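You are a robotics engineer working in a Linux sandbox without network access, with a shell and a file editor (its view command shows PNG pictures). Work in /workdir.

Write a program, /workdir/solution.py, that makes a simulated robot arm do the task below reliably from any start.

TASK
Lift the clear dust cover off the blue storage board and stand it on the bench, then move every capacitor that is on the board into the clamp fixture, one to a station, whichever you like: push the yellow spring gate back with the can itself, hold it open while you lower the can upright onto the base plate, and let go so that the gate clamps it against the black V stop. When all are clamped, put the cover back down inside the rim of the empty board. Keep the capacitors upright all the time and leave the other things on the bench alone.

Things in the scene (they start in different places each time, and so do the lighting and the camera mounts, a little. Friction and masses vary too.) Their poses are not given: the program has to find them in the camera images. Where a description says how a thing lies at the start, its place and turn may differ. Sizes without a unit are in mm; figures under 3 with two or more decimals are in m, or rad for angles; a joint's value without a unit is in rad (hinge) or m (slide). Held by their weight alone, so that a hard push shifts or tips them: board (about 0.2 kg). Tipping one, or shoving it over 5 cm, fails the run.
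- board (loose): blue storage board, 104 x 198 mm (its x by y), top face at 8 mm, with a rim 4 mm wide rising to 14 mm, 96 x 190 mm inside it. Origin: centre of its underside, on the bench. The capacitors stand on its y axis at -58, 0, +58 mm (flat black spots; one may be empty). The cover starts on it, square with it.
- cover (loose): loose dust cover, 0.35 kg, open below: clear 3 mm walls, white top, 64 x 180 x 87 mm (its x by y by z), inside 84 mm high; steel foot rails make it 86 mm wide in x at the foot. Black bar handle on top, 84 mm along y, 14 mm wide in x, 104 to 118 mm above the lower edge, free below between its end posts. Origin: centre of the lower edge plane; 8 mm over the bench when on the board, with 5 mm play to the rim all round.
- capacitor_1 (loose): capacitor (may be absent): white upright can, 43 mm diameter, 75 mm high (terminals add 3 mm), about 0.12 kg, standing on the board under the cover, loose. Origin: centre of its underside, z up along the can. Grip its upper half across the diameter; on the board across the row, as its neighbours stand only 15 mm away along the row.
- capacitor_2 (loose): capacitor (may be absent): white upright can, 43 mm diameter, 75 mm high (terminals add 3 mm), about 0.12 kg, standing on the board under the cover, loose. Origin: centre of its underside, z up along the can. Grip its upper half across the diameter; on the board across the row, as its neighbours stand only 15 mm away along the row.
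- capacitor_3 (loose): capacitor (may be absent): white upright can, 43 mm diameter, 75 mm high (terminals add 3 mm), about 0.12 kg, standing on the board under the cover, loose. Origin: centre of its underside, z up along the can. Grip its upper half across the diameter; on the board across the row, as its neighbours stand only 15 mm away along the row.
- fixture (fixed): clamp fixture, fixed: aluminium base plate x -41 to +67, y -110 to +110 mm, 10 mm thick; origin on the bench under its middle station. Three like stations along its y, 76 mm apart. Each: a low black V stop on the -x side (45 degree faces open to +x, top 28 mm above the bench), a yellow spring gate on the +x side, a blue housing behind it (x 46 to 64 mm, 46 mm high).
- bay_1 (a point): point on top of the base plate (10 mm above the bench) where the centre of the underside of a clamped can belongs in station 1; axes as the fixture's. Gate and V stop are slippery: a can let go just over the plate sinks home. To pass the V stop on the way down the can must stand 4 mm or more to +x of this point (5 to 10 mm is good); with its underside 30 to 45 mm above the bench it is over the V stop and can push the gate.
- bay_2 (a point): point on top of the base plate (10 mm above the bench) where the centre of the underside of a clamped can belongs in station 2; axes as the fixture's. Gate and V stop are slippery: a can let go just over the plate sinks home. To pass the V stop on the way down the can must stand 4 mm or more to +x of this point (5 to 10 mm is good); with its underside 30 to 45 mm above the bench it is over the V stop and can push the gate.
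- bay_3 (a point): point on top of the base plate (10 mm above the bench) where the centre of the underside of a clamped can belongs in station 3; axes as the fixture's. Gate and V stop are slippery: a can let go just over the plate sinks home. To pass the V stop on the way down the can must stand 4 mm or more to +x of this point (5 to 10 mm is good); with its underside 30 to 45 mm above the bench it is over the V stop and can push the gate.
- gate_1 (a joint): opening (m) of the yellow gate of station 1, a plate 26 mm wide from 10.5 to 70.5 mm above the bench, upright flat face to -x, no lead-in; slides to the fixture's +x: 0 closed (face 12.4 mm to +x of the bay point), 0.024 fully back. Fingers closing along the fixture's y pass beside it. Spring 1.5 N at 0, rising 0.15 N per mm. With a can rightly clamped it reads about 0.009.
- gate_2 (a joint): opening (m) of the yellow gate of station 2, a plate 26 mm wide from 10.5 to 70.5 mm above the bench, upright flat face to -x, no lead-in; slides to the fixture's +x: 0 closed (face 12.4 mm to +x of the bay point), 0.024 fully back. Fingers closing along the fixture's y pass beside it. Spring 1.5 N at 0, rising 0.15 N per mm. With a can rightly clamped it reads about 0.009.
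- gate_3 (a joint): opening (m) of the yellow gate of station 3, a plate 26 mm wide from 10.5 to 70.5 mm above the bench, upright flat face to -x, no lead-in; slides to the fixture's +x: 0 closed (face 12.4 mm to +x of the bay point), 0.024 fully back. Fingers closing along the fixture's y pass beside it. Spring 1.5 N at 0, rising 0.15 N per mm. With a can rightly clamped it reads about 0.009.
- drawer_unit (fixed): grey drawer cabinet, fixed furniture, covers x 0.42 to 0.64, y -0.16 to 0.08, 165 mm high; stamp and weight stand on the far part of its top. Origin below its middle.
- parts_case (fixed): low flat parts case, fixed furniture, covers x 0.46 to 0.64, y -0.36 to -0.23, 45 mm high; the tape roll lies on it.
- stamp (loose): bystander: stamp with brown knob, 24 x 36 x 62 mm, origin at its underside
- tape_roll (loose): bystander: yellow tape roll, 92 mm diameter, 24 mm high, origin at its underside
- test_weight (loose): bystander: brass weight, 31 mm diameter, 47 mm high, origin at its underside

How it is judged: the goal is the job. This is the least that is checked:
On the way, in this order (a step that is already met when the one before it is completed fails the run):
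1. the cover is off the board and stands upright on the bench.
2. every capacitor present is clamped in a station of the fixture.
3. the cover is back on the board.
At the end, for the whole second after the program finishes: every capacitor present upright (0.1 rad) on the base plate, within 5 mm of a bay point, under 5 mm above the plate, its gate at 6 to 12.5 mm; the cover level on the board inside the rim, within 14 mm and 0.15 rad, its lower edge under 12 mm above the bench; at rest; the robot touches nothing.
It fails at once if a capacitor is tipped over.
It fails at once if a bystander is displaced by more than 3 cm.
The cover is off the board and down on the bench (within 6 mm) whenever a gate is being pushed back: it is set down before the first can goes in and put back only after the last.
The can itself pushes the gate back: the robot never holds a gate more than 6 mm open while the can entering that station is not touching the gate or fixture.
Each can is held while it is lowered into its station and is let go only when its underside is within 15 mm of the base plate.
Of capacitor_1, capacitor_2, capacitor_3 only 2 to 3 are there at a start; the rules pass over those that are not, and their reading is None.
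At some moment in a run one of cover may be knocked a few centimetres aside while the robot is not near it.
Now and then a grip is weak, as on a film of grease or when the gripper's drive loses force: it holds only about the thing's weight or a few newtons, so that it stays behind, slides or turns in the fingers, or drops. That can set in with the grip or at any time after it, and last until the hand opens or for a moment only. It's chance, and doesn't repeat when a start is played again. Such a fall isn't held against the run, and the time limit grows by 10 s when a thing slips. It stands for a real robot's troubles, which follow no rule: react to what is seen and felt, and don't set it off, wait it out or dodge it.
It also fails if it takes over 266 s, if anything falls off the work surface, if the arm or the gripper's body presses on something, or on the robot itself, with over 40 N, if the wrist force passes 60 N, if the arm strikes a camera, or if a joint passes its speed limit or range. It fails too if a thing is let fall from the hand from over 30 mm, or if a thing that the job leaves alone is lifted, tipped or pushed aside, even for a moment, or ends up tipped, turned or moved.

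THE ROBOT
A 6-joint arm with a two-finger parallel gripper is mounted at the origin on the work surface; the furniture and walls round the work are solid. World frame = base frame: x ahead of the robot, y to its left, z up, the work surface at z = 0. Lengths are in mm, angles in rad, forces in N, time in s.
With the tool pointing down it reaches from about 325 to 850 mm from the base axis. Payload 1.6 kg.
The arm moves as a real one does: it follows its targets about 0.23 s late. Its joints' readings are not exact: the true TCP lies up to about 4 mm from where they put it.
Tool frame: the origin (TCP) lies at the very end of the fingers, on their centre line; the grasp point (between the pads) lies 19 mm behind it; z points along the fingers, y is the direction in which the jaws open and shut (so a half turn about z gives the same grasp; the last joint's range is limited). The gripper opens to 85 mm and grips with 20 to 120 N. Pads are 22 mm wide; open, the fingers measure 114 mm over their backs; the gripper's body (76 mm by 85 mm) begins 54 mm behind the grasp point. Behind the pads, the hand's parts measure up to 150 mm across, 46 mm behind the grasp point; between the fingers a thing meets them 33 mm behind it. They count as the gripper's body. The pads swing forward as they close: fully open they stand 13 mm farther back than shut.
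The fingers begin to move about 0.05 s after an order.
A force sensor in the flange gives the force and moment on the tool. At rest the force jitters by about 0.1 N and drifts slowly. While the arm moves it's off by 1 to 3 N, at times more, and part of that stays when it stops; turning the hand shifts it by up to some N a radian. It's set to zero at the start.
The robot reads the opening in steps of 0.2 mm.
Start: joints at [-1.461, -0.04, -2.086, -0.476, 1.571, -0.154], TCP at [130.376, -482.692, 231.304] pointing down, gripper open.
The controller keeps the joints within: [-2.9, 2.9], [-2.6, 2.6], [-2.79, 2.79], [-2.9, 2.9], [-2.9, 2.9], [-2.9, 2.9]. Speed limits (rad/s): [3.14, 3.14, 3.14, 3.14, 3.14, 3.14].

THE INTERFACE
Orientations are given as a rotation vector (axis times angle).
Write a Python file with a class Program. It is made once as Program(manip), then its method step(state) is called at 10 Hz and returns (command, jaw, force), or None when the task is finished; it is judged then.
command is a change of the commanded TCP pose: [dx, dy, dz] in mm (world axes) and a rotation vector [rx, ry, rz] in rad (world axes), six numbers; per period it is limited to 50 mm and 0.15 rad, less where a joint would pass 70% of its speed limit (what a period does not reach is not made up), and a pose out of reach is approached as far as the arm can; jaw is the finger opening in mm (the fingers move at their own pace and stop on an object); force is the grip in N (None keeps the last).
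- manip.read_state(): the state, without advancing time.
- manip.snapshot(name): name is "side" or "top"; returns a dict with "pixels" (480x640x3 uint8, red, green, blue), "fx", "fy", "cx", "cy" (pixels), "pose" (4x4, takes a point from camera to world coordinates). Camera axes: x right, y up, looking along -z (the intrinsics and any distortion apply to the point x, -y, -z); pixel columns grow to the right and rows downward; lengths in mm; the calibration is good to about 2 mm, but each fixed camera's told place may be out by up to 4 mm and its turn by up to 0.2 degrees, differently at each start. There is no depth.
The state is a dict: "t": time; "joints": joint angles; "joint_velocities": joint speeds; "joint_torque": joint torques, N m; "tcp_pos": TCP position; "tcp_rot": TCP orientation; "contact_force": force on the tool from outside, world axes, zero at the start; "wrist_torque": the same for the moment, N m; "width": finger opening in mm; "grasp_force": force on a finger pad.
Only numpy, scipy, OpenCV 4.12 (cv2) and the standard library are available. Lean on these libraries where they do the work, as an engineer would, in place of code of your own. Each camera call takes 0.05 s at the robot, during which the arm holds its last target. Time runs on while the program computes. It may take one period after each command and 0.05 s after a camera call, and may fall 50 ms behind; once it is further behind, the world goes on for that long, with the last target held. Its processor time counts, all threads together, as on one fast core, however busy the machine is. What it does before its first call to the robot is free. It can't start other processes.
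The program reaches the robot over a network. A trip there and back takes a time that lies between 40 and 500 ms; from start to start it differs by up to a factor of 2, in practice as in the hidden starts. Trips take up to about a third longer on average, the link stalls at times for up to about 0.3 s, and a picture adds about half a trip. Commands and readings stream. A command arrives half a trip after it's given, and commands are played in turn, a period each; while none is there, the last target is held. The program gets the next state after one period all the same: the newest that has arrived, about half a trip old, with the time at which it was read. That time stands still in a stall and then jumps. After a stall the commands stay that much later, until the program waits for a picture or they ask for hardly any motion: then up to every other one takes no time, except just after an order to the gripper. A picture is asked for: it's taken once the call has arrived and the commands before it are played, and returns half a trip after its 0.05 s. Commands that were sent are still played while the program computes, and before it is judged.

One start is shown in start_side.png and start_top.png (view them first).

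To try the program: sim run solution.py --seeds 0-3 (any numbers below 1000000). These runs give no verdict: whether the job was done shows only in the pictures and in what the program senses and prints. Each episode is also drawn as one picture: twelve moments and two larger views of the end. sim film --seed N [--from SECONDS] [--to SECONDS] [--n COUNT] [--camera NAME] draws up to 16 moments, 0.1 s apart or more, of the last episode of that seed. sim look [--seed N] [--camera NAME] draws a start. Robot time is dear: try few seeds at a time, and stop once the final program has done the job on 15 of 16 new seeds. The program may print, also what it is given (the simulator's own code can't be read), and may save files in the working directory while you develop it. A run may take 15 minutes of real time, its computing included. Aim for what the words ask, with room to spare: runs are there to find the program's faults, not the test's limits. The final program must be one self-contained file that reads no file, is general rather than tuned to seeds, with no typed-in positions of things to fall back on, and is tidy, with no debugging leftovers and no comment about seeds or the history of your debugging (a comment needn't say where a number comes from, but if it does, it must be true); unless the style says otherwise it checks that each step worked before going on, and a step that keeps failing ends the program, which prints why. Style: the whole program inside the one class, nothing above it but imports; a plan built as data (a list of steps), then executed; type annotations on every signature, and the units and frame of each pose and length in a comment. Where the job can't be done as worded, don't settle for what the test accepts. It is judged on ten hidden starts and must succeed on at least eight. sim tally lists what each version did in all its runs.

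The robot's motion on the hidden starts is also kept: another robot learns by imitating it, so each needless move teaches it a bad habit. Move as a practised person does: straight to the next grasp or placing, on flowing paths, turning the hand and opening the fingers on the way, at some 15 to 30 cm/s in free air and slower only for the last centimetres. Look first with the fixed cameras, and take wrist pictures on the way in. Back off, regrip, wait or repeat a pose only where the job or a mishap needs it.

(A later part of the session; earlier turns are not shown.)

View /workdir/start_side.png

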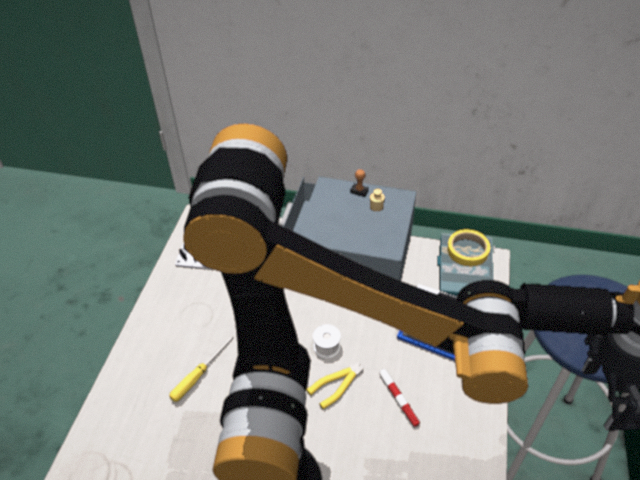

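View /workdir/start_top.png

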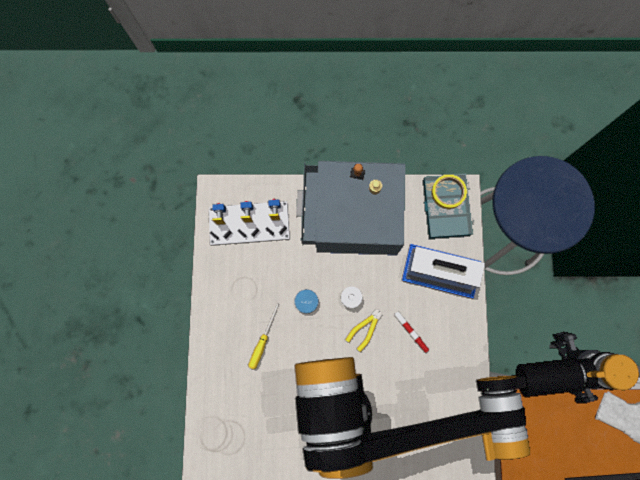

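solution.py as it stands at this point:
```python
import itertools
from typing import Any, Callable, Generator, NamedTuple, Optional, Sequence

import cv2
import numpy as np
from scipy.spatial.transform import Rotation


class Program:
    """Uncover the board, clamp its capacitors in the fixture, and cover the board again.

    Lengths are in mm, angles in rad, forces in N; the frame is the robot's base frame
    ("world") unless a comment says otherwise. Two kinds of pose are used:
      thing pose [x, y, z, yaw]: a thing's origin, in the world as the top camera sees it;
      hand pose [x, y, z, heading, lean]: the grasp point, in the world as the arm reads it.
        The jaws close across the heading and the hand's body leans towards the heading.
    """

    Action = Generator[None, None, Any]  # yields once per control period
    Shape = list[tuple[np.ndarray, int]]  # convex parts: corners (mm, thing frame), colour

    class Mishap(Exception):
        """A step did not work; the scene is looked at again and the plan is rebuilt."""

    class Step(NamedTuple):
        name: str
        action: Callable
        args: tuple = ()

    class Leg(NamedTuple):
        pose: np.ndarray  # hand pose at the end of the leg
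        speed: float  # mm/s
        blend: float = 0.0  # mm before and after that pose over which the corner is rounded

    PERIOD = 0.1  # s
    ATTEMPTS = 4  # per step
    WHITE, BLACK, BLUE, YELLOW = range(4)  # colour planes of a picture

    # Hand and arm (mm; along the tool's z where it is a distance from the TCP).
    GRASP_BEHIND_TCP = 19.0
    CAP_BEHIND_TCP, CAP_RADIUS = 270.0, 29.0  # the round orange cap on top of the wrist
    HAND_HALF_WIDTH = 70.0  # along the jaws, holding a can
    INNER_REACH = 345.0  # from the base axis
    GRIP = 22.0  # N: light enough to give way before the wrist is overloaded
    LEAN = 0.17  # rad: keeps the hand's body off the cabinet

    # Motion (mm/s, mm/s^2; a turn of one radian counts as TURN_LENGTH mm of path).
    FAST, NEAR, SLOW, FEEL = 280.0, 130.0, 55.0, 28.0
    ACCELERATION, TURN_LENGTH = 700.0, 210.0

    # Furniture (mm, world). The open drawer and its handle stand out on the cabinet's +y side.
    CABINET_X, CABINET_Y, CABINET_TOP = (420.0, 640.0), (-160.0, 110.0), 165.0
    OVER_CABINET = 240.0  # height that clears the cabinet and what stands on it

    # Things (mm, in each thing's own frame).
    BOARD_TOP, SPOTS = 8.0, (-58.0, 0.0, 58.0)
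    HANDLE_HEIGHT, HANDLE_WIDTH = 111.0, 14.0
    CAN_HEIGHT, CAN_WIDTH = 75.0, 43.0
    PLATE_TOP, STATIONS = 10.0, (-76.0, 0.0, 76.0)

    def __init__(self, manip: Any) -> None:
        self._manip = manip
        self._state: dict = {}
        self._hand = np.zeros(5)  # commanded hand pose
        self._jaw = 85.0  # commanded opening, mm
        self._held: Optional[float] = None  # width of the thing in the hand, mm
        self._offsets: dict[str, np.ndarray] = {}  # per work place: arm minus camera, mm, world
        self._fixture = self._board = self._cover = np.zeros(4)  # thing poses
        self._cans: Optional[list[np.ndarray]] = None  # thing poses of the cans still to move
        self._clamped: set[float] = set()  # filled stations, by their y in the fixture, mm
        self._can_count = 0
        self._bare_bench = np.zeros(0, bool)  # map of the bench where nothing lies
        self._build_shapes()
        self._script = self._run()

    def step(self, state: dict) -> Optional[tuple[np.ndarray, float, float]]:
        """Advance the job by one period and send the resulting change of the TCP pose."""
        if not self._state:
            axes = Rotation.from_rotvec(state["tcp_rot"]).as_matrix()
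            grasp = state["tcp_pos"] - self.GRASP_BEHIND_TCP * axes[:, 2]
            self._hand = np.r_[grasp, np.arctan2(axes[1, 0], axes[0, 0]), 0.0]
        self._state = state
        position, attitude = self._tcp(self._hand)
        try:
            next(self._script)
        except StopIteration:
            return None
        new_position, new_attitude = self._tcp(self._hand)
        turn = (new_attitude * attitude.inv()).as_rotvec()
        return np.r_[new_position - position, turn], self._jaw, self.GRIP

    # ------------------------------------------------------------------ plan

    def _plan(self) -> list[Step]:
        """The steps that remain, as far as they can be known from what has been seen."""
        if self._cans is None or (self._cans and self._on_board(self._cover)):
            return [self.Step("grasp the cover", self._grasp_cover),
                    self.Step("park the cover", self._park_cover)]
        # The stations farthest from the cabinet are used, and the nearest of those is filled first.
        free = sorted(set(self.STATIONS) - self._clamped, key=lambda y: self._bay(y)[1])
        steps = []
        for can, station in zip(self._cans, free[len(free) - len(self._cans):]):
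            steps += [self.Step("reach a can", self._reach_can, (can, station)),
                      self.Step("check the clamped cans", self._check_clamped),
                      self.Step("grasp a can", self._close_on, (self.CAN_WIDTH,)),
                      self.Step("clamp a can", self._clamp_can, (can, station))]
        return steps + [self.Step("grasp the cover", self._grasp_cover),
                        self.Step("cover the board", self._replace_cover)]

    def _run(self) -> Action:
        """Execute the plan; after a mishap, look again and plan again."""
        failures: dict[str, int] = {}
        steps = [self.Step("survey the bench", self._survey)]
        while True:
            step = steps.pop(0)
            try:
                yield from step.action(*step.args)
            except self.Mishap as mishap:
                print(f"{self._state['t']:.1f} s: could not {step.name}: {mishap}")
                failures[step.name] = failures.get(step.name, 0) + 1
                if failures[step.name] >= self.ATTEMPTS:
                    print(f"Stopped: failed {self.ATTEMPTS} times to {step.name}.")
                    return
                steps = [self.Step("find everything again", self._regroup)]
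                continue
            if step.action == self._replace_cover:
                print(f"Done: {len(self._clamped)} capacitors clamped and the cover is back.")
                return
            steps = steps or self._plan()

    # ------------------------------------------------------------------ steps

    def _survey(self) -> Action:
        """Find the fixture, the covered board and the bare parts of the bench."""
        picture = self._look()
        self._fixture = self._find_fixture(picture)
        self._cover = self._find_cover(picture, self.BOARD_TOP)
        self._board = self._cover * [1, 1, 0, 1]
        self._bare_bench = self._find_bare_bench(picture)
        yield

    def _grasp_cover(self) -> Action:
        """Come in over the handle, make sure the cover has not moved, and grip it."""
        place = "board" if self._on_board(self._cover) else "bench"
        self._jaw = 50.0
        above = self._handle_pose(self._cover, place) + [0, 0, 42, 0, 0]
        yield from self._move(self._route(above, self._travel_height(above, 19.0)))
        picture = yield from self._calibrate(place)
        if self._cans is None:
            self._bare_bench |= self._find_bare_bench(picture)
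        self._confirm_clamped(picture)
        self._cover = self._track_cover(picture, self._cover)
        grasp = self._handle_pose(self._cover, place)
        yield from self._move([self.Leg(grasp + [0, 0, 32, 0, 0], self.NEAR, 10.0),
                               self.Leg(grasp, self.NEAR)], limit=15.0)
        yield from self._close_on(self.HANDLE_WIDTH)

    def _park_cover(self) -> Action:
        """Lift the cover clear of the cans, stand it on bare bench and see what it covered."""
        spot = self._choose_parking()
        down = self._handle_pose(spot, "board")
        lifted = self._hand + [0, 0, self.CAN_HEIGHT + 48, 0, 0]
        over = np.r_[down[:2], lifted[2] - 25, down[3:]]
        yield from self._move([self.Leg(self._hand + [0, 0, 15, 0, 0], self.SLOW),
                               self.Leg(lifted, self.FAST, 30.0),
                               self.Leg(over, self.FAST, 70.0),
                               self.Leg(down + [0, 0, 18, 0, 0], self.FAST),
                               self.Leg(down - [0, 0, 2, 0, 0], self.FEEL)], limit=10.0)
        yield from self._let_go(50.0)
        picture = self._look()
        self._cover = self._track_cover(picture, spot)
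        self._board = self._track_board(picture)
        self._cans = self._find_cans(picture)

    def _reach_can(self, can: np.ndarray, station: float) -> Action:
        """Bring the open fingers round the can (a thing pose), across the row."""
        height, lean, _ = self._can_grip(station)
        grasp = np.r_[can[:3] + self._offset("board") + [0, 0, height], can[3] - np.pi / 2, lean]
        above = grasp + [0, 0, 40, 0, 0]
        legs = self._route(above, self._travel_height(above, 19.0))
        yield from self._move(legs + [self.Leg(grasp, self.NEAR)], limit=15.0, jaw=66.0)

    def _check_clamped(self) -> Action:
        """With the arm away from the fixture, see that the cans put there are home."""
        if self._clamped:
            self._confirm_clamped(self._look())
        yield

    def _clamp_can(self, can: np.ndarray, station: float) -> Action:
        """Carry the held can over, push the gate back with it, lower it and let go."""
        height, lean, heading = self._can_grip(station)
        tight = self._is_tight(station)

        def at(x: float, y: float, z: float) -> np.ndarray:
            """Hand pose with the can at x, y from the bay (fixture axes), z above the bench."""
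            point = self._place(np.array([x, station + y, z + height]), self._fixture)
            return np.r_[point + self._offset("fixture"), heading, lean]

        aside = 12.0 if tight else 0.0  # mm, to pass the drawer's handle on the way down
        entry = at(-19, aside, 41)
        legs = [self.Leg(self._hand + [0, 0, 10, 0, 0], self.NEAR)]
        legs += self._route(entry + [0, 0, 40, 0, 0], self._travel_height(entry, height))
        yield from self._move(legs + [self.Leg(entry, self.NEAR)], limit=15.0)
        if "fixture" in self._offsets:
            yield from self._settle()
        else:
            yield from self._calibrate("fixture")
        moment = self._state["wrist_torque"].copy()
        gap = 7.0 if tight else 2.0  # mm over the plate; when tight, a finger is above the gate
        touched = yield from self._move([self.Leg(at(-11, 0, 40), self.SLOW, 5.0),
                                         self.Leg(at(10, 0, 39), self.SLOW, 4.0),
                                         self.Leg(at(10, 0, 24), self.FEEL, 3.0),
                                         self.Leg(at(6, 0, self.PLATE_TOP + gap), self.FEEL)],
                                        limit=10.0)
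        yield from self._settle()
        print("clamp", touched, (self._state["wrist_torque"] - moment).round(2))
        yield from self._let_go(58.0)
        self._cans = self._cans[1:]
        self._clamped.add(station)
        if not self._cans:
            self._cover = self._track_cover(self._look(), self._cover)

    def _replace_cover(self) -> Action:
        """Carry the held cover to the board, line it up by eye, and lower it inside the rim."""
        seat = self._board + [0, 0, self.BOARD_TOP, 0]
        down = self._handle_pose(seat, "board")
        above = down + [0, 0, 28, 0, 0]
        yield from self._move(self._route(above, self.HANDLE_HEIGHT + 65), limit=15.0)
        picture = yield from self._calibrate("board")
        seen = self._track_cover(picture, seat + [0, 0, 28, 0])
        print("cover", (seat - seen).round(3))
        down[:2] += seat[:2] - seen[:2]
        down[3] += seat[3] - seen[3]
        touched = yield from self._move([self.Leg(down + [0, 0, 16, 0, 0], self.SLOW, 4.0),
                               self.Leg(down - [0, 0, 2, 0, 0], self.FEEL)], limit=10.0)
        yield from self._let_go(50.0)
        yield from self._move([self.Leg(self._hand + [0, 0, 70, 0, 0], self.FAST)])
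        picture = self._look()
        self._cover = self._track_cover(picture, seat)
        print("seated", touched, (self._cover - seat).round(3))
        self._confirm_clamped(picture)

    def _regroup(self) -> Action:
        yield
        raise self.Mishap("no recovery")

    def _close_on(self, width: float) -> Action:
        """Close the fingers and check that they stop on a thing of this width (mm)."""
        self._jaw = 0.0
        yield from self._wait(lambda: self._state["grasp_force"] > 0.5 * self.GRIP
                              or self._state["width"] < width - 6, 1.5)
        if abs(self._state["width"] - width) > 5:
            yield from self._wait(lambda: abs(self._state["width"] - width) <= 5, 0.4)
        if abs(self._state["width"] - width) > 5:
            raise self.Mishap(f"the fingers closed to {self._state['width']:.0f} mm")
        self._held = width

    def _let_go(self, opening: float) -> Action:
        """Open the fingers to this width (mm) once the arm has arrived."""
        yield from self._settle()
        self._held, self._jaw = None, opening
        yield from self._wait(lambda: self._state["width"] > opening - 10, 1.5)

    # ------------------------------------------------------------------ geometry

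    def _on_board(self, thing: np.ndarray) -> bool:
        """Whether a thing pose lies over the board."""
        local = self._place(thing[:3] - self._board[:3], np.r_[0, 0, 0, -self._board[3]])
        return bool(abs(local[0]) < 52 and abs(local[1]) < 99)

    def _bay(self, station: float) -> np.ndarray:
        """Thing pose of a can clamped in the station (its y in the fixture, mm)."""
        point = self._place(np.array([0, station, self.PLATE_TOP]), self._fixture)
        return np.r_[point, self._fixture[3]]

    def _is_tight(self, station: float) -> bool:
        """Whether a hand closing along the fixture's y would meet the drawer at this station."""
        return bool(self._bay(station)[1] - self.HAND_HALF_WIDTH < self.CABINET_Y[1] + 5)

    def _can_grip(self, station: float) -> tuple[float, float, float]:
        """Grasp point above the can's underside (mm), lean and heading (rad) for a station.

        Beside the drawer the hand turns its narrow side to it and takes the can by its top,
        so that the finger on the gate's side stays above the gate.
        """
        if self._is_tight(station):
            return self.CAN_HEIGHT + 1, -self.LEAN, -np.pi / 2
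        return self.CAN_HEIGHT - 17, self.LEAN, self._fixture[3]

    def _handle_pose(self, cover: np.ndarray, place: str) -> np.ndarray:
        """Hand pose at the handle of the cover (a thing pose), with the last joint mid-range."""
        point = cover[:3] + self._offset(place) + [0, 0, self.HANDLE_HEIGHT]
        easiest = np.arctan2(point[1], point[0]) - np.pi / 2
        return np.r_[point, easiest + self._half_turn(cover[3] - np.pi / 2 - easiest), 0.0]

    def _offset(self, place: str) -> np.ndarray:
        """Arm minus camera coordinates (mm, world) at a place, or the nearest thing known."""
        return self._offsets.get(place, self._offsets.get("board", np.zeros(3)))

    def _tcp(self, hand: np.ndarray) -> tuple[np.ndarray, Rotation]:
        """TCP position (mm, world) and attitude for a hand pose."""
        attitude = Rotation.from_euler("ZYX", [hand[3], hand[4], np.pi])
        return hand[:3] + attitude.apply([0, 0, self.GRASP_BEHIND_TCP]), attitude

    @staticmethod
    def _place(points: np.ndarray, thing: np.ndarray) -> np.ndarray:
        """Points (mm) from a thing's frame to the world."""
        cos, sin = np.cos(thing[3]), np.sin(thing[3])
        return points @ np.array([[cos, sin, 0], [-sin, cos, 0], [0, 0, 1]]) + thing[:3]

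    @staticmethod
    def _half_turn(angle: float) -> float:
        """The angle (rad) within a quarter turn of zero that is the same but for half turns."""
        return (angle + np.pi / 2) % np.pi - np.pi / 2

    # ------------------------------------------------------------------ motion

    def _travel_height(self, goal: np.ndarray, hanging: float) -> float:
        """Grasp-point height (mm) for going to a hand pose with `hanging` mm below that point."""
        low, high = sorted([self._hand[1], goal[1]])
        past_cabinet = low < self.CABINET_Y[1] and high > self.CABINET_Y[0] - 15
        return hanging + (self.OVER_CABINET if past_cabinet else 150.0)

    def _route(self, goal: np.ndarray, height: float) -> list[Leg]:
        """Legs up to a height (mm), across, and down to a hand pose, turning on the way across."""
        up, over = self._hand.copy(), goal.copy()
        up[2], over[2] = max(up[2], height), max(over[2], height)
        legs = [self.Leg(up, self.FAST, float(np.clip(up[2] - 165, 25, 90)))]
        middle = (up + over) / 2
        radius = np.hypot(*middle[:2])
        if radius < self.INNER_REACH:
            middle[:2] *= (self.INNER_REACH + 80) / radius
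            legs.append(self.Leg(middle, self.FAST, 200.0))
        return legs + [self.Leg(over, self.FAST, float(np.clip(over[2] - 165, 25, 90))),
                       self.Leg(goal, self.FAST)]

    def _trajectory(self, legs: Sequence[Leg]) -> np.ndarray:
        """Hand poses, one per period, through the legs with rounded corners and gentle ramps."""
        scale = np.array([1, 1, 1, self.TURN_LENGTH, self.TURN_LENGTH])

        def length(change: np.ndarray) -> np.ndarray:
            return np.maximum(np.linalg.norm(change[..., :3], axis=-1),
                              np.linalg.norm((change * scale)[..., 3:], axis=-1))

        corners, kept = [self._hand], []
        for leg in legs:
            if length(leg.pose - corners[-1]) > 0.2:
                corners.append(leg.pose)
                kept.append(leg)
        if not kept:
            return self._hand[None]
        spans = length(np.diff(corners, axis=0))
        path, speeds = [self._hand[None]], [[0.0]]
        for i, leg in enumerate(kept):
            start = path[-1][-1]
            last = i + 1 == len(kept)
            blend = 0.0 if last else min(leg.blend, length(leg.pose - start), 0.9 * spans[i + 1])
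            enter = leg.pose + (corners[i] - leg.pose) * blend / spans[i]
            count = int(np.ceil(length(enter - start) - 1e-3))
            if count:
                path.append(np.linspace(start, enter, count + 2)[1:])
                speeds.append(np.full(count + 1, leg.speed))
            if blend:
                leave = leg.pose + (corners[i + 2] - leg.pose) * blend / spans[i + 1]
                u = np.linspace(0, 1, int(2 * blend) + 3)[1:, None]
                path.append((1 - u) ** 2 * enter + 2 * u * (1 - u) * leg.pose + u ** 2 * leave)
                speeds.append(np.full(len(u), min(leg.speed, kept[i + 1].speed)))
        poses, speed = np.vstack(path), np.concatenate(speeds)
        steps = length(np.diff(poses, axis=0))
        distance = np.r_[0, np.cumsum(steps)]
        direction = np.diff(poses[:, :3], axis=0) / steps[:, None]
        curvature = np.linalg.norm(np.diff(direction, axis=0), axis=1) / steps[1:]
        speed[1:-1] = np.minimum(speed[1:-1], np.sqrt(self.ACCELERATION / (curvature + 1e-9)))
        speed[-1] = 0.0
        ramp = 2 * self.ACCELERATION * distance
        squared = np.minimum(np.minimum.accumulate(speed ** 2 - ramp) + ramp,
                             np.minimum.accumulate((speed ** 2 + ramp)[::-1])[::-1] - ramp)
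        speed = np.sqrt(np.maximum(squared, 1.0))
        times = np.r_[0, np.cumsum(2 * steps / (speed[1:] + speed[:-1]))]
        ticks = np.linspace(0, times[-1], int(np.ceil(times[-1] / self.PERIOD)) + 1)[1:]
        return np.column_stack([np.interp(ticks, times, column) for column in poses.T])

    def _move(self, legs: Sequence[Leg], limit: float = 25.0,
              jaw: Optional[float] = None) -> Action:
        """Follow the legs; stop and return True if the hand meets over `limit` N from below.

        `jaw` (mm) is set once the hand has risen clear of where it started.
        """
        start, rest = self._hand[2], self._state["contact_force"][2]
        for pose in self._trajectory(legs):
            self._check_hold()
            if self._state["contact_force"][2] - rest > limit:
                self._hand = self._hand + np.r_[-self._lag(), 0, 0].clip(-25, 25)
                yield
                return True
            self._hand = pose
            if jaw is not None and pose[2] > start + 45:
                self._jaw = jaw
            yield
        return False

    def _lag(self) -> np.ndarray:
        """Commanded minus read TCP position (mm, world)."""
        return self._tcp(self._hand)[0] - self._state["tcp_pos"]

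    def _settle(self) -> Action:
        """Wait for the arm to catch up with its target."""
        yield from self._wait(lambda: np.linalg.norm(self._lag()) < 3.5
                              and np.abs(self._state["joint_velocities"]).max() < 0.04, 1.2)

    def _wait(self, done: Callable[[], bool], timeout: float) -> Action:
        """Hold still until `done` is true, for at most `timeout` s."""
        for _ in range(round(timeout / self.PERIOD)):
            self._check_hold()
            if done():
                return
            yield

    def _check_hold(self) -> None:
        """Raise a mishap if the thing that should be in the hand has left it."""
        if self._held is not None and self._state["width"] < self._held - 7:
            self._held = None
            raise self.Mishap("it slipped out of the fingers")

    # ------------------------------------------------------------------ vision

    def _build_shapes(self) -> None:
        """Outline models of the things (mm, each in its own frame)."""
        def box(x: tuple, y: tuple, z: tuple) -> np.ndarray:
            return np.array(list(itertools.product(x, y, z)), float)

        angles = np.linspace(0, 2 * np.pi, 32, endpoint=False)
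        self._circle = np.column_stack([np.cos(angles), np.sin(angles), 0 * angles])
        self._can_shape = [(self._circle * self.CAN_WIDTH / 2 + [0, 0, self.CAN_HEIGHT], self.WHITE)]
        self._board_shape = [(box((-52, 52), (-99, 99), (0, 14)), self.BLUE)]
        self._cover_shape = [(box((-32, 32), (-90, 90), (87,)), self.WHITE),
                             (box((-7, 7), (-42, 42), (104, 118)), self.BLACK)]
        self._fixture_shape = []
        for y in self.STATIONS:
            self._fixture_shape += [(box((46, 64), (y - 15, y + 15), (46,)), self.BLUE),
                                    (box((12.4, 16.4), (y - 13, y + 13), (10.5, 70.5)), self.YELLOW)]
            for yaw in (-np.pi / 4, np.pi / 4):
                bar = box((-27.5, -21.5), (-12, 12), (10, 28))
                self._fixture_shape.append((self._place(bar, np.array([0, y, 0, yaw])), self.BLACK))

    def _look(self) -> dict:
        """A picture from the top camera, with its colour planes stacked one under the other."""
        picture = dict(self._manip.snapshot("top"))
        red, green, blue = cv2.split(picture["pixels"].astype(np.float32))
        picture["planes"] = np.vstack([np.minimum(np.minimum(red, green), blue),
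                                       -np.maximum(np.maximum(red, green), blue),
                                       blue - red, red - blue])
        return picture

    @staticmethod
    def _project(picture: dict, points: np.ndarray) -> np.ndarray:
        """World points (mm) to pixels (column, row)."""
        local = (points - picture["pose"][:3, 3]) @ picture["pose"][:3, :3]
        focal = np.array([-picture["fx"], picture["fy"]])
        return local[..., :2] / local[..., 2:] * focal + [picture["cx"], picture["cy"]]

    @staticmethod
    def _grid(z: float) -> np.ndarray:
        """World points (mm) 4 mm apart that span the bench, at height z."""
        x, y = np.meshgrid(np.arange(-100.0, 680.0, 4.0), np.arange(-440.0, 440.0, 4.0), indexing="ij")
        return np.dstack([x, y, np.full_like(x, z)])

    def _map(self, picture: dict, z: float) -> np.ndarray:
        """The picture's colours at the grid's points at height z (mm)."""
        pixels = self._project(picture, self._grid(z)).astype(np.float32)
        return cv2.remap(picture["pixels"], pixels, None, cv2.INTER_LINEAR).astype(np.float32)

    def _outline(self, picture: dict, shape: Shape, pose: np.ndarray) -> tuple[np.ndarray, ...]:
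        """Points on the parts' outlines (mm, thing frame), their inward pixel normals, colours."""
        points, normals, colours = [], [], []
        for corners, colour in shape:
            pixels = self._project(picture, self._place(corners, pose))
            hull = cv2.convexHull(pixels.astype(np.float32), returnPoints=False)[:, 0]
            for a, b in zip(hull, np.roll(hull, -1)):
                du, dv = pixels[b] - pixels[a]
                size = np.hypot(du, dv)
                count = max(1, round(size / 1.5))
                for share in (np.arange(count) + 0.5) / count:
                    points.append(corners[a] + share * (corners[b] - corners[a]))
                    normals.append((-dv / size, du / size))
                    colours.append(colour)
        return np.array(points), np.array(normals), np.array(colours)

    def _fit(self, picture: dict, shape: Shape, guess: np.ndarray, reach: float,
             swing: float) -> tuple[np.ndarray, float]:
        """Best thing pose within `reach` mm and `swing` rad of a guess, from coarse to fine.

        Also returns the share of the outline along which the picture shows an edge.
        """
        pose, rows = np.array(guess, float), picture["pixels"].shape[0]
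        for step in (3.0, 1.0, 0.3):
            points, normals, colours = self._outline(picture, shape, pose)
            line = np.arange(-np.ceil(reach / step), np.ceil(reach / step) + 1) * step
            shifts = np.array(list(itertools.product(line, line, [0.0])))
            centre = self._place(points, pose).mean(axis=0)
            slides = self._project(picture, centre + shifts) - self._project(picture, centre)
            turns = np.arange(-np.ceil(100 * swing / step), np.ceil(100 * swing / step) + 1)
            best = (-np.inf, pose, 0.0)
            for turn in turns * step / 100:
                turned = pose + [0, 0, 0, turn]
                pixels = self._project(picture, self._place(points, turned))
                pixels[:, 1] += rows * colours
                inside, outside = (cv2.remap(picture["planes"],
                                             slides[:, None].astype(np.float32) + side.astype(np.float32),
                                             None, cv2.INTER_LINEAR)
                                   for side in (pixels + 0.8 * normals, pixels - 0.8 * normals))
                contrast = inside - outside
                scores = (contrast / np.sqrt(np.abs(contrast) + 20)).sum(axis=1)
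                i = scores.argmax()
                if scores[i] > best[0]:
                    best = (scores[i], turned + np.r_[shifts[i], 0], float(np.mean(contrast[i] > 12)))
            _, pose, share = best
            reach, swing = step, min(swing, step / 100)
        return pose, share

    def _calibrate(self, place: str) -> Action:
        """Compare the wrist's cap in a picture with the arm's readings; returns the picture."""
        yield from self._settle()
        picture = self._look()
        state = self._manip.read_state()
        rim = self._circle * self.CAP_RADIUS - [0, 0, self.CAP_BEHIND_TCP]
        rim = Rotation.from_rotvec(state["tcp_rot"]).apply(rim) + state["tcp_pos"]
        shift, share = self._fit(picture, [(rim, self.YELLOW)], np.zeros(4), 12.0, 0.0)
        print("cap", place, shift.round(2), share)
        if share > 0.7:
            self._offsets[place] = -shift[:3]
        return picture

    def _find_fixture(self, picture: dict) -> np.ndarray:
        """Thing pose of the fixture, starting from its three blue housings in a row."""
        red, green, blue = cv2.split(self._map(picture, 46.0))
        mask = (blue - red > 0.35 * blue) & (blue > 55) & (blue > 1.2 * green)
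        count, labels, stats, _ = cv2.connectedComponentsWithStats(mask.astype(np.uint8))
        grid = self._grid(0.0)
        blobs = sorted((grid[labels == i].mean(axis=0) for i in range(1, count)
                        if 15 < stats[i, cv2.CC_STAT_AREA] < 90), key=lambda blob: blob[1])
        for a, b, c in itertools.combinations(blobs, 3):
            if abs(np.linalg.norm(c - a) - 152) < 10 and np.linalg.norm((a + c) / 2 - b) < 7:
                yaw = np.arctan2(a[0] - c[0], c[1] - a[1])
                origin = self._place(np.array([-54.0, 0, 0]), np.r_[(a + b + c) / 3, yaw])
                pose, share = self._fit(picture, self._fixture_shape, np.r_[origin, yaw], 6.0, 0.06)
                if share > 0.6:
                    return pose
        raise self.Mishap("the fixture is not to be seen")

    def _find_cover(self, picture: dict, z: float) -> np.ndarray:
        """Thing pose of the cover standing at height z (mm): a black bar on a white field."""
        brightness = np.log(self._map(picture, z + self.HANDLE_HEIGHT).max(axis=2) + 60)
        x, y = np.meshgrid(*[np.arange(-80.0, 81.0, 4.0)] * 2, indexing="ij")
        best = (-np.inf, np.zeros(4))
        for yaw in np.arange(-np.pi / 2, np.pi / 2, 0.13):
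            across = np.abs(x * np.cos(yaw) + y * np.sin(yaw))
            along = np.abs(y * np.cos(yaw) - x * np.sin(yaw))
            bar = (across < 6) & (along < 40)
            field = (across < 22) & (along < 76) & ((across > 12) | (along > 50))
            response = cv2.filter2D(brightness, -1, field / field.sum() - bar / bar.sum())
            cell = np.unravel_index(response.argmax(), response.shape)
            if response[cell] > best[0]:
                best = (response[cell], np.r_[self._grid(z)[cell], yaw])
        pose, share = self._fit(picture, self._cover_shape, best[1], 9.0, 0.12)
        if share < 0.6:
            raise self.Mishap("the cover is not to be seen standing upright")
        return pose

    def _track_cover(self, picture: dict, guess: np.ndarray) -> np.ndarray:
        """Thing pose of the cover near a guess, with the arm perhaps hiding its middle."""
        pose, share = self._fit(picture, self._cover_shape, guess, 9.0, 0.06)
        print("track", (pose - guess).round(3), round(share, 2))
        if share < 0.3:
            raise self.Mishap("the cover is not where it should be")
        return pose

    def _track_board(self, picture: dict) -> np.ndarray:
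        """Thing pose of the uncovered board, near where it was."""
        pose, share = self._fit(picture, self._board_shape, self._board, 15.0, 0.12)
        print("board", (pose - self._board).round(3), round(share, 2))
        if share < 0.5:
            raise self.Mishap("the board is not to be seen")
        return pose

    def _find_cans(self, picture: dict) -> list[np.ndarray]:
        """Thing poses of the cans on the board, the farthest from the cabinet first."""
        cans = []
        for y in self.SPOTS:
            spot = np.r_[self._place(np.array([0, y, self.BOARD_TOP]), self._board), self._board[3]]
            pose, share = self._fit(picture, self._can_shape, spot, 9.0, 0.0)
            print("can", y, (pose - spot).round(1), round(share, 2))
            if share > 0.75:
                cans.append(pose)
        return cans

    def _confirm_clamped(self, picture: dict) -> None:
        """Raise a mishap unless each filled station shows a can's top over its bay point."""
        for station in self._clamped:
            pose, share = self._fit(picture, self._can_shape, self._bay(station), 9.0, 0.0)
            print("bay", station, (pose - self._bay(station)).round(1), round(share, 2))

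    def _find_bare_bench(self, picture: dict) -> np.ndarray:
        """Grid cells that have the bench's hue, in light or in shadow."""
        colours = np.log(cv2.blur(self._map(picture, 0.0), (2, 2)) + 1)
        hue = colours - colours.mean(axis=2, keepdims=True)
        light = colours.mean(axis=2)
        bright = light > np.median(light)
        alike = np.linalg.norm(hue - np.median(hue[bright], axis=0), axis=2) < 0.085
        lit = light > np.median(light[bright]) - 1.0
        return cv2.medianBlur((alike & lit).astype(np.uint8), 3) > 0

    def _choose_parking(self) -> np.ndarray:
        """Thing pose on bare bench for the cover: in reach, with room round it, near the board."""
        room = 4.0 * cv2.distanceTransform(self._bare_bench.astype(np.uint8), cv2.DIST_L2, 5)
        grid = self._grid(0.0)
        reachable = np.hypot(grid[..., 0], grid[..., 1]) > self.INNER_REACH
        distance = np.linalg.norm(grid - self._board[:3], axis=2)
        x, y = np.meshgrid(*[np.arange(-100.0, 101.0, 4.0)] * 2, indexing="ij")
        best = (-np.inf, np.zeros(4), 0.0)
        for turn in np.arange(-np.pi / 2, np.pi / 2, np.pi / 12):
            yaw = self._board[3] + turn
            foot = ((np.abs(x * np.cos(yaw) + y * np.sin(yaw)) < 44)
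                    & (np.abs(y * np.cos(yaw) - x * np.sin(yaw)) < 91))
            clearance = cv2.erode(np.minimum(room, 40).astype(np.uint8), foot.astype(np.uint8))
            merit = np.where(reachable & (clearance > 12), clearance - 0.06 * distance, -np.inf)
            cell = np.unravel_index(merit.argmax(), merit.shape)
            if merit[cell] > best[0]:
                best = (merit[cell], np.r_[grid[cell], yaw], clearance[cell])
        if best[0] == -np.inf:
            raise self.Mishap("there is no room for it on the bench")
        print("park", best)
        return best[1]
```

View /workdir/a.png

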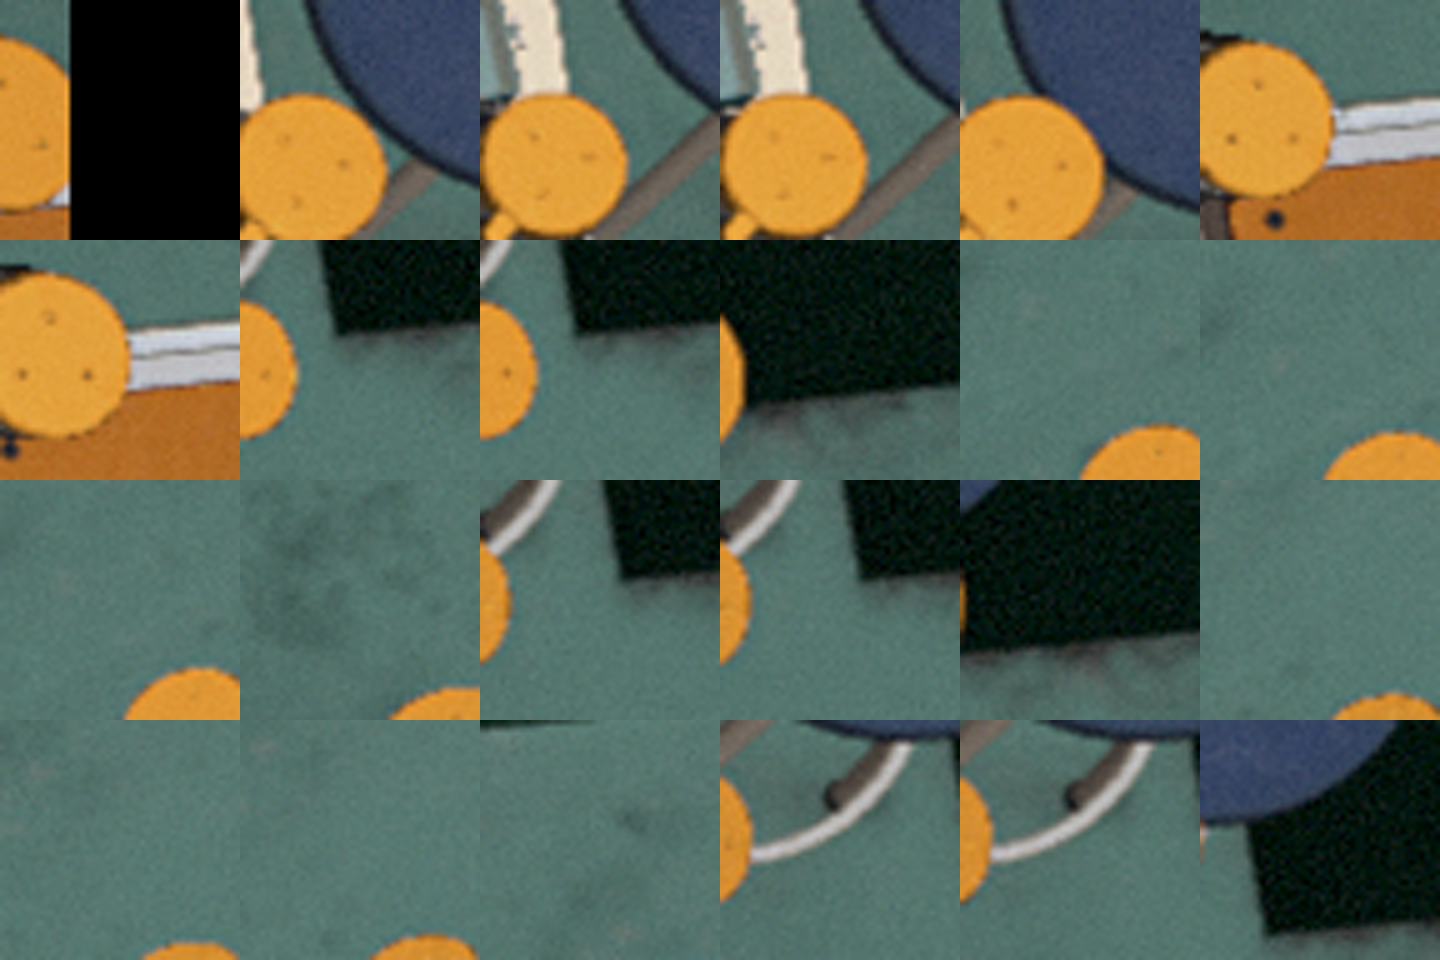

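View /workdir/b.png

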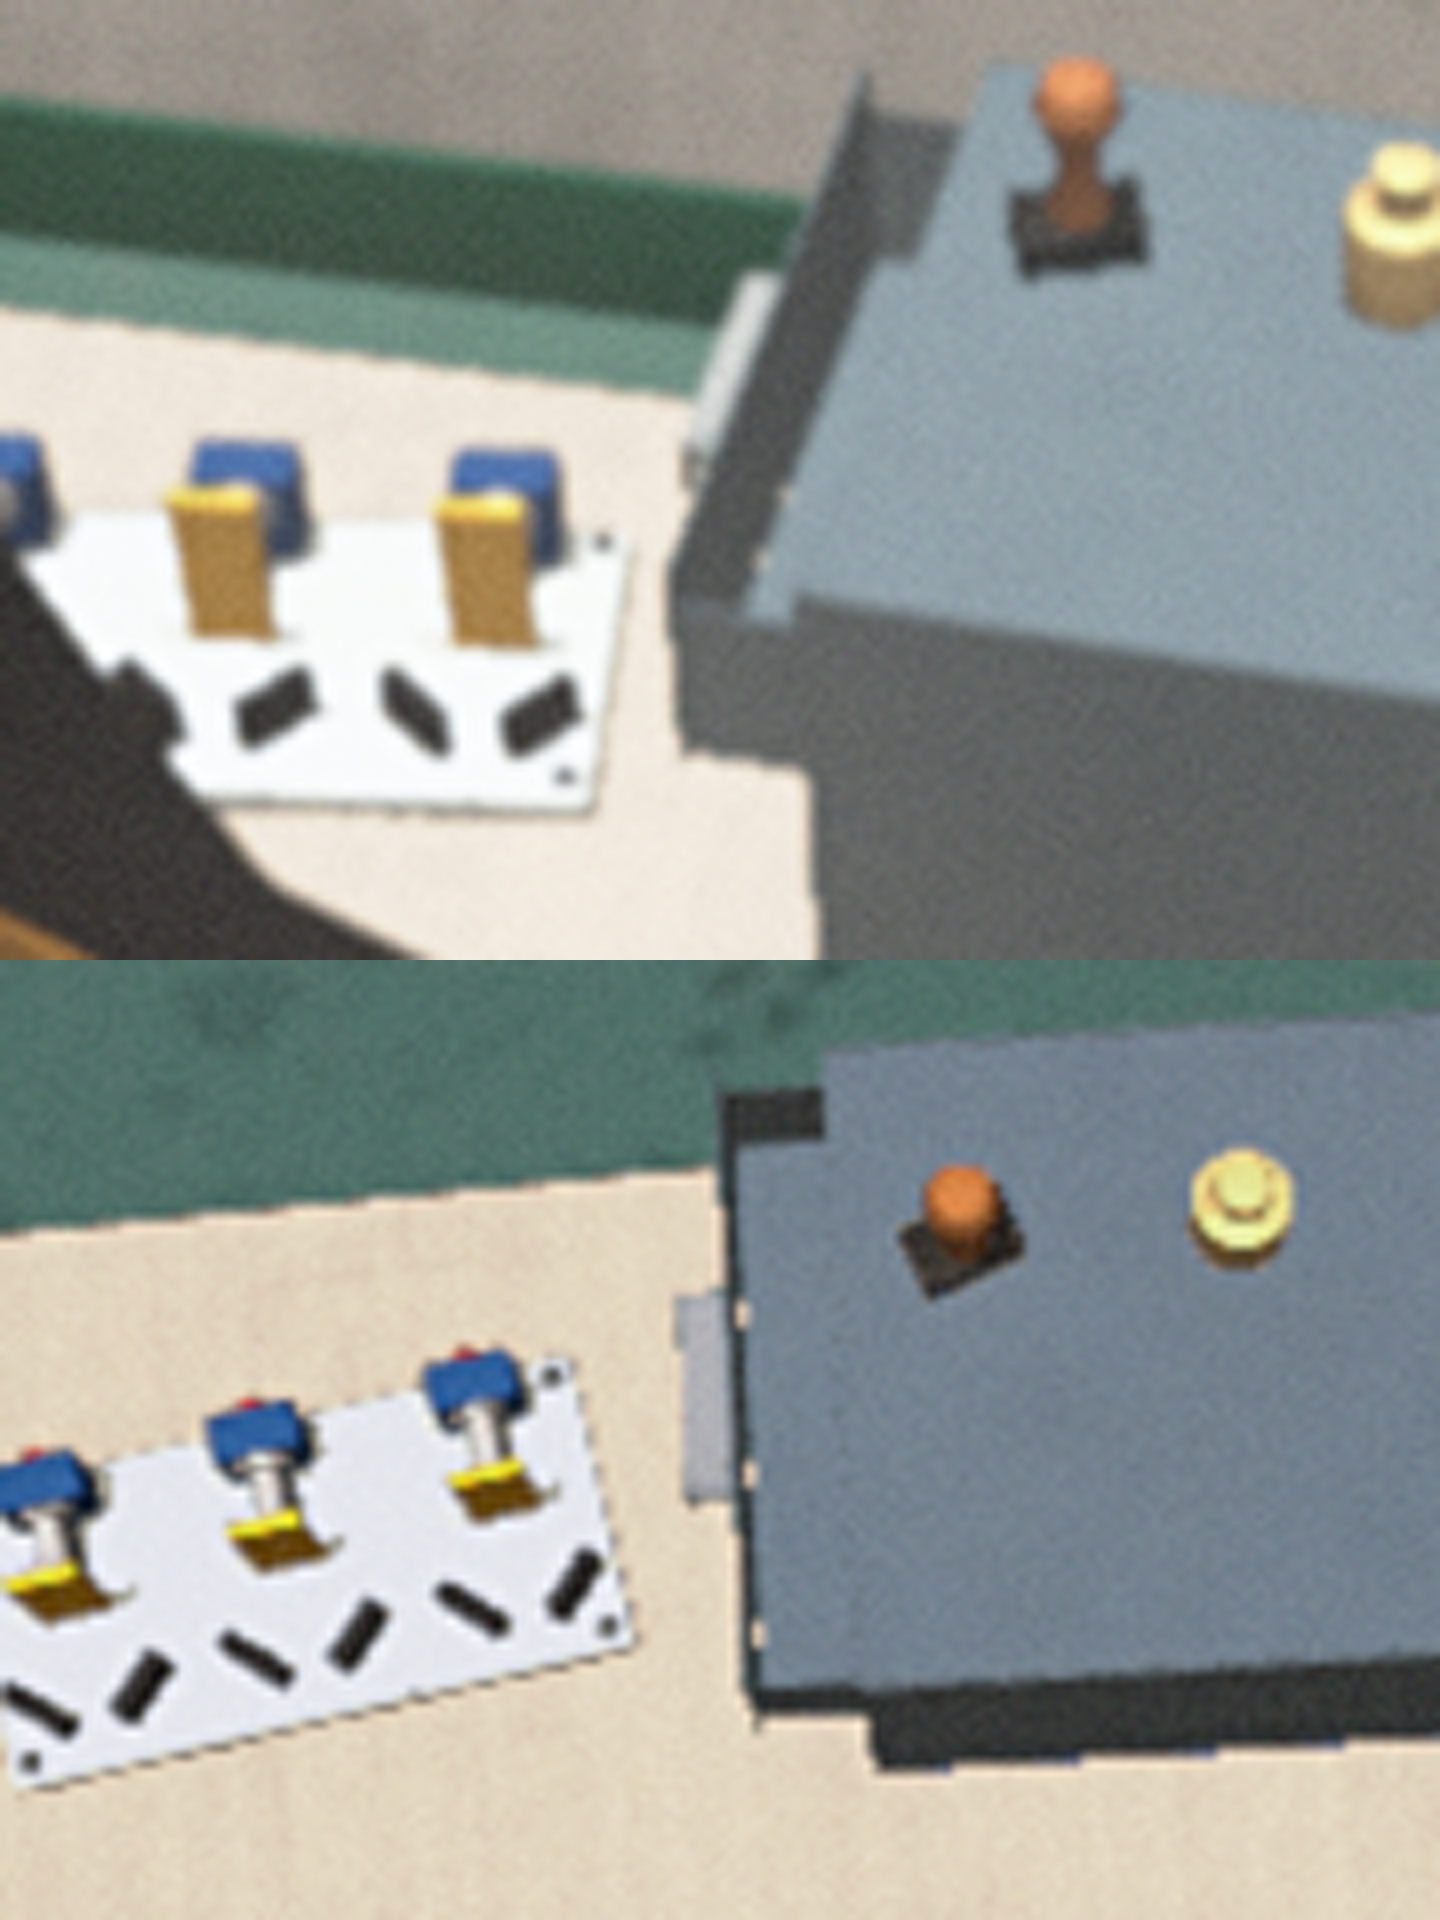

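```bash
cd /workdir; sed -i 's/^        if share < 0.6:$/        print("fc", best, pose, share)\n        if share < 0.6:/' solution.py; python3 off.py 2>&1 | grep fc; wc -l solution.py
```

```text
    _find_fixture 0.026 fc (np.float32(0.98413664), array([ 392.   , -248.   ,    8.   ,   -0.271])) [ 392.3   -250.7      8.      -0.228] 1.0
    _choose_parking 0.027     _find_fixture 0.025 fc (np.float32(1.2039007), array([-100.   ,  284.   ,    8.   ,   -0.011])) [-98.7   293.      8.     -0.108] 0.17857142857142858
634 solution.py
```

```bash
cd /workdir; sed -i '/print("fc"/d; s|response = cv2.filter2D(brightness, -1, field / field.sum() - bar / bar.sum())|response = cv2.filter2D(brightness, -1, field / field.sum() - bar / bar.sum(),\n                                    borderType=cv2.BORDER_CONSTANT)|' solution.py; python3 off.py
```

```text
    _find_fixture 0.063     _find_cover 0.1     _find_bare_bench 0.009 
 [496.301 214.958   0.      0.077] 1.0 [-0.051 -0.093  0.    -0.001] [ 392.3   -250.7      8.      -0.228] 1.0 [ 2.   -3.   -8.   -0.01]
park (np.float64(13.379658869034866), array([ 204.   , -296.   ,    0.   ,   -1.275]), np.uint8(25))
    _choose_parking 0.024     _find_fixture 0.024     _find_cover 0.1     _find_bare_bench 0.009 
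 [501.624 255.689   0.      0.137] 1.0 [0.067 0.268 0.    0.001] [ 370.    -277.7      8.      -0.444] 1.0 [ 1.7   -1.3   -8.    -0.004]
park (np.float64(15.74440845980905), array([ 168.   , -308.   ,    0.   ,   -1.753]), np.uint8(28))
    _choose_parking 0.024     _find_fixture 0.022     _find_cover 0.098     _find_bare_bench 0.008 
 [482.72  234.858   0.     -0.125] 1.0 [-0.044  0.145  0.    -0.002] [ 359.3   -273.3      8.      -0.641] 0.9888888888888889 [ 1.3   -1.4   -8.     0.007]
park (np.float64(8.809752678120685), array([308.   , 244.   ,   0.   ,  -2.212]), np.uint8(40))
    _choose_parking 0.023     _find_fixture 0.023 
Traceback (most recent call last):
  File "/workdir/off.py", line 22, in <module>
    F=T(P._find_fixture,p);C=T(P._find_cover,p,8.);B=T(P._find_bare_bench,p)
                             ~^^^^^^^^^^^^^^^^^^^^
  File "/workdir/off.py", line 10, in T
    t=time.process_time();r=f(*a);print('   ',f.__name__,round(time.process_time()-t,3),end=' ');return r
                            ~^^^^
  File "/workdir/solution.py", line 568, in _find_cover
    raise self.Mishap("the cover is not to be seen standing upright")
solution.Program.Mishap: the cover is not to be seen standing upright
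```

```bash
cd /workdir; python3 - <<'E'
s=open('solution.py').read()
a=s.index("        brightness = np.log(self._map(picture, z + self.HANDLE");b=s.index("    def _track_cover")
s=s[:a]+'''        brightness = self._map(picture, z + self.HANDLE_HEIGHT).max(axis=2)
        grid, matches = self._grid(z), []
        for yaw in np.arange(-np.pi / 2, np.pi / 2, 0.15):
            bar = self._footprint(6, 40, yaw)
            field = self._footprint(22, 76, yaw) & ~self._footprint(12, 50, yaw)
            response = cv2.filter2D(brightness, -1, field / field.sum() - bar / bar.sum(),
                                    borderType=cv2.BORDER_CONSTANT)
            cell = np.unravel_index(response.argmax(), response.shape)
            matches.append((response[cell], np.r_[grid[cell], yaw]))
        for _, guess in sorted(matches, key=lambda match: -match[0])[:8]:
            pose, share = self._fit(picture, self._cover_shape, guess, 9.0, 0.12)
            if share > 0.6:
                return pose
        raise self.Mishap("the cover is not to be seen standing upright")

'''+s[b:]
s=s.replace('''    def _map(self, picture''','''    @staticmethod
    def _footprint(half_x: float, half_y: float, yaw: float) -> np.ndarray:
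        """Grid cells, about the middle one, under a rectangle (half sides in mm) turned by yaw."""
        line = 4.0 * np.arange(-(np.hypot(half_x, half_y) // 4).clip(25), 26)
        x, y = np.meshgrid(line, line, indexing="ij")
        return ((np.abs(x * np.cos(yaw) + y * np.sin(yaw)) < half_x)
                & (np.abs(y * np.cos(yaw) - x * np.sin(yaw)) < half_y))

    def _map(self, picture''').replace("4.0 * np.arange(-(np.hypot(half_x, half_y) // 4).clip(25), 26)","np.arange(-100.0, 101.0, 4.0)")
a=s.index("            foot = ((np.abs");b=s.index("            clearance = cv2.erode")
s=s[:a]+"            foot = self._footprint(44, 91, yaw)\n"+s[b:]
s=s.replace('''        x, y = np.meshgrid(*[np.arange(-100.0, 101.0, 4.0)] * 2, indexing="ij")\n''','')
open('solution.py','w').write(s)
E
python3 off.py
```

```text
    _find_fixture 0.054     _find_cover 0.069     _find_bare_bench 0.009 
 [496.301 214.958   0.      0.077] 1.0 [-0.051 -0.093  0.    -0.001] [ 392.3   -250.7      8.      -0.228] 1.0 [ 2.   -3.   -8.   -0.01]
park (np.float64(13.379658869034866), array([ 204.   , -296.   ,    0.   ,   -1.275]), np.uint8(25))
    _choose_parking 0.026     _find_fixture 0.028     _find_cover 0.076     _find_bare_bench 0.009 
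 [501.624 255.689   0.      0.137] 1.0 [0.067 0.268 0.    0.001] [ 370.    -277.7      8.      -0.444] 1.0 [ 1.7   -1.3   -8.    -0.004]
park (np.float64(15.74440845980905), array([ 168.   , -308.   ,    0.   ,   -1.753]), np.uint8(28))
    _choose_parking 0.026     _find_fixture 0.026     _find_cover 0.074     _find_bare_bench 0.01 
 [482.72  234.858   0.     -0.125] 1.0 [-0.044  0.145  0.    -0.002] [ 359.3   -273.3      8.      -0.641] 0.9888888888888889 [ 1.3   -1.4   -8.     0.007]
park (np.float64(8.809752678120685), array([308.   , 244.   ,   0.   ,  -2.212]), np.uint8(40))
    _choose_parking 0.027     _find_fixture 0.026     _find_cover 0.074     _find_bare_bench 0.01 
 [518.715 245.481   0.     -0.119] 1.0 [ 0.  -0.2  0.   0. ] [ 368.7   -258.3      8.      -0.657] 0.9555555555555556 [ 0.7   -2.3   -8.     0.013]
park (np.float64(12.976957832249902), array([360.   , 192.   ,   0.   ,  -2.228]), np.uint8(40))
    _choose_parking 0.027     _find_fixture 0.027     _find_cover 0.082     _find_bare_bench 0.01 
 [523.546 286.115   0.      0.27 ] 1.0 [0. 0. 0. 0.] [ 390.7   -270.7      8.      -0.421] 1.0 [ 3.7 -0.3 -8.   0. ]
park (np.float64(12.22935689908263), array([ 292.   , -216.   ,    0.   ,   -0.421]), np.uint8(19))
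    _choose_parking 0.027     _find_fixture 0.026     _find_cover 0.074     _find_bare_bench 0.01 
 [546.202 220.591   0.     -0.163] 1.0 [0.056 0.168 0.    0.   ] [ 392.    -254.3      8.      -0.321] 1.0 [ 3.3   -1.1   -8.    -0.003]
park (np.float64(18.80660490265324), array([ 196.  , -308.  ,    0.  ,   -1.63]), np.uint8(31))
    _choose_parking 0.026     _find_fixture 0.027     _find_cover 0.075     _find_bare_bench 0.01 
 [517.668 302.807   0.      0.276] 1.0 [-0.097  0.115  0.     0.001] [ 347.3   -264.7      8.      -0.454] 1.0 [ 0.7   -0.3   -8.    -0.013]
park (np.float64(12.117968366706133), array([348.   , 200.   ,   0.   ,  -2.025]), np.uint8(40))
    _choose_parking 0.027     _find_fixture 0.025     _find_cover 0.09     _find_bare_bench 0.012 
 [508.313 231.261   0.     -0.019] 1.0 [-0.036  0.144  0.     0.002] [ 336.4   -271.       8.      -0.581] 1.0 [ 1.3   -4.7   -8.     0.004]
park (np.float64(12.204236006182526), array([352.   , 192.   ,   0.   ,  -2.152]), np.uint8(40))
    _choose_parking 0.027     _find_fixture 0.027     _find_cover 0.074     _find_bare_bench 0.01 
 [503.238 213.501   0.      0.143] 1.0 [0. 0. 0. 0.] [ 371.    -262.7      8.      -0.544] 0.9891891891891892 [ 1.  -3.3 -8.   0. ]
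park (np.float64(12.463288431622775), array([356.   , 196.   ,   0.   ,   0.765]), np.uint8(40))
    _choose_parking 0.028     _find_fixture 0.026     _find_cover 0.075     _find_bare_bench 0.01 
 [542.221 260.573   0.     -0.099] 1.0 [0. 0. 0. 0.] [ 372.6   -255.7      8.      -0.284] 0.9945054945054945 [ 2.6   -0.7   -8.     0.003]
park (np.float64(16.318807423897162), array([ 184.   , -304.   ,    0.   ,   -1.593]), np.uint8(28))
    _choose_parking 0.027 over
track [ 0.  -0.3  0.   0. ] 0.61
at
track [ 0.  -0.3  0.   0. ] 0.62
grip
track [-1.     0.3    0.     0.007] 0.62
track [ 1.    -1.3    0.     0.004] 0.67
board [ 1.3   -1.     0.    -0.003] 1.0
can -58.0 [-1.7  0.6  0.   0. ] 1.0
can 0.0 [-0.3 -1.   0.   0. ] 1.0
can 58.0 [0.3 0.3 0.  0. ] 1.0
can -58.0 [ 7.4 13.2  0.   0. ] 0.31
can 0.0 [ -7. -11.   0.   0.] 0.31
can 58.0 [ 11.7 -10.3   0.    0. ] 0.31
can -58.0 [ 7.3 -1.7  0.   0. ] 0.25
can 0.0 [ 6. -3.  0.  0.] 0.12
can 58.0 [ 5.7 -3.6  0.   0. ] 0.12
bay 0.0 [-0.7  0.7  0.   0. ] 0.69
bay -76.0 [ 8.3 -4.   0.   0. ] 0.25
bay 76.0 [-1.3  0.3  0.   0. ] 0.94
265 29 [ 1.656 -1.026  0.958] [1.508 3.432 0.021]
over [ 0.3 -1.7] 0.984375
at [ 0.3 -1. ] 0.984375
grip [ 0.3 -0.7] 0.96875
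lifted [ 1.  -1.3] 0.984375
parked [ 0.4 -1.7] 1.0
released [ 0.7 -1.7] 0.984375
can0 [ 0.  -0.7] 0.9629629629629629
cangrip0 [ 0.  -0.7] 0.9629629629629629
canup0 [ 0.7 -1.7] 0.96875
hover0 [-0.4  1. ] 0.94
push0 [-1.3  1. ] 0.94
down0 [-1.  1.] 0.9375
out0 [0. 1.] 0.9655172413793104
can1 [ 0.3 -0.3] 0.9583333333333334
cangrip1 [ 0.3 -0.6] 0.9583333333333334
canup1 [ 1.  -1.7] 0.9666666666666667
hover1 [-0.7  0.7] 0.9555555555555556
push1 [-1.   0.7] 0.9555555555555556
down1 [-1.  1.] 0.9545454545454546
out1 [0. 1.] 0.9423076923076923
can2 [ 0.  -0.4] 0.9574468085106383
cangrip2 [ 0.  -0.6] 0.9574468085106383
canup2 [ 1.  -1.3] 0.9464285714285714
hover2 [-0.4  0.7] 0.9333333333333333
push2 [-0.7  0.7] 0.9545454545454546
down2 [-1.   0.7] 0.9523809523809523
out2 [0.3 0.7] 0.96
270 29 [-0.033 -0.219  0.961] [0.657 1.035 0.016]
275 29 [-1.719  0.604  0.96 ] [2.48  1.709 0.015]
270 28 [ 0.356 -0.548  0.766] [0.723 1.772 0.096]
270 30 [-0.226 -0.026  0.961] [0.784 0.772 0.01 ]
```

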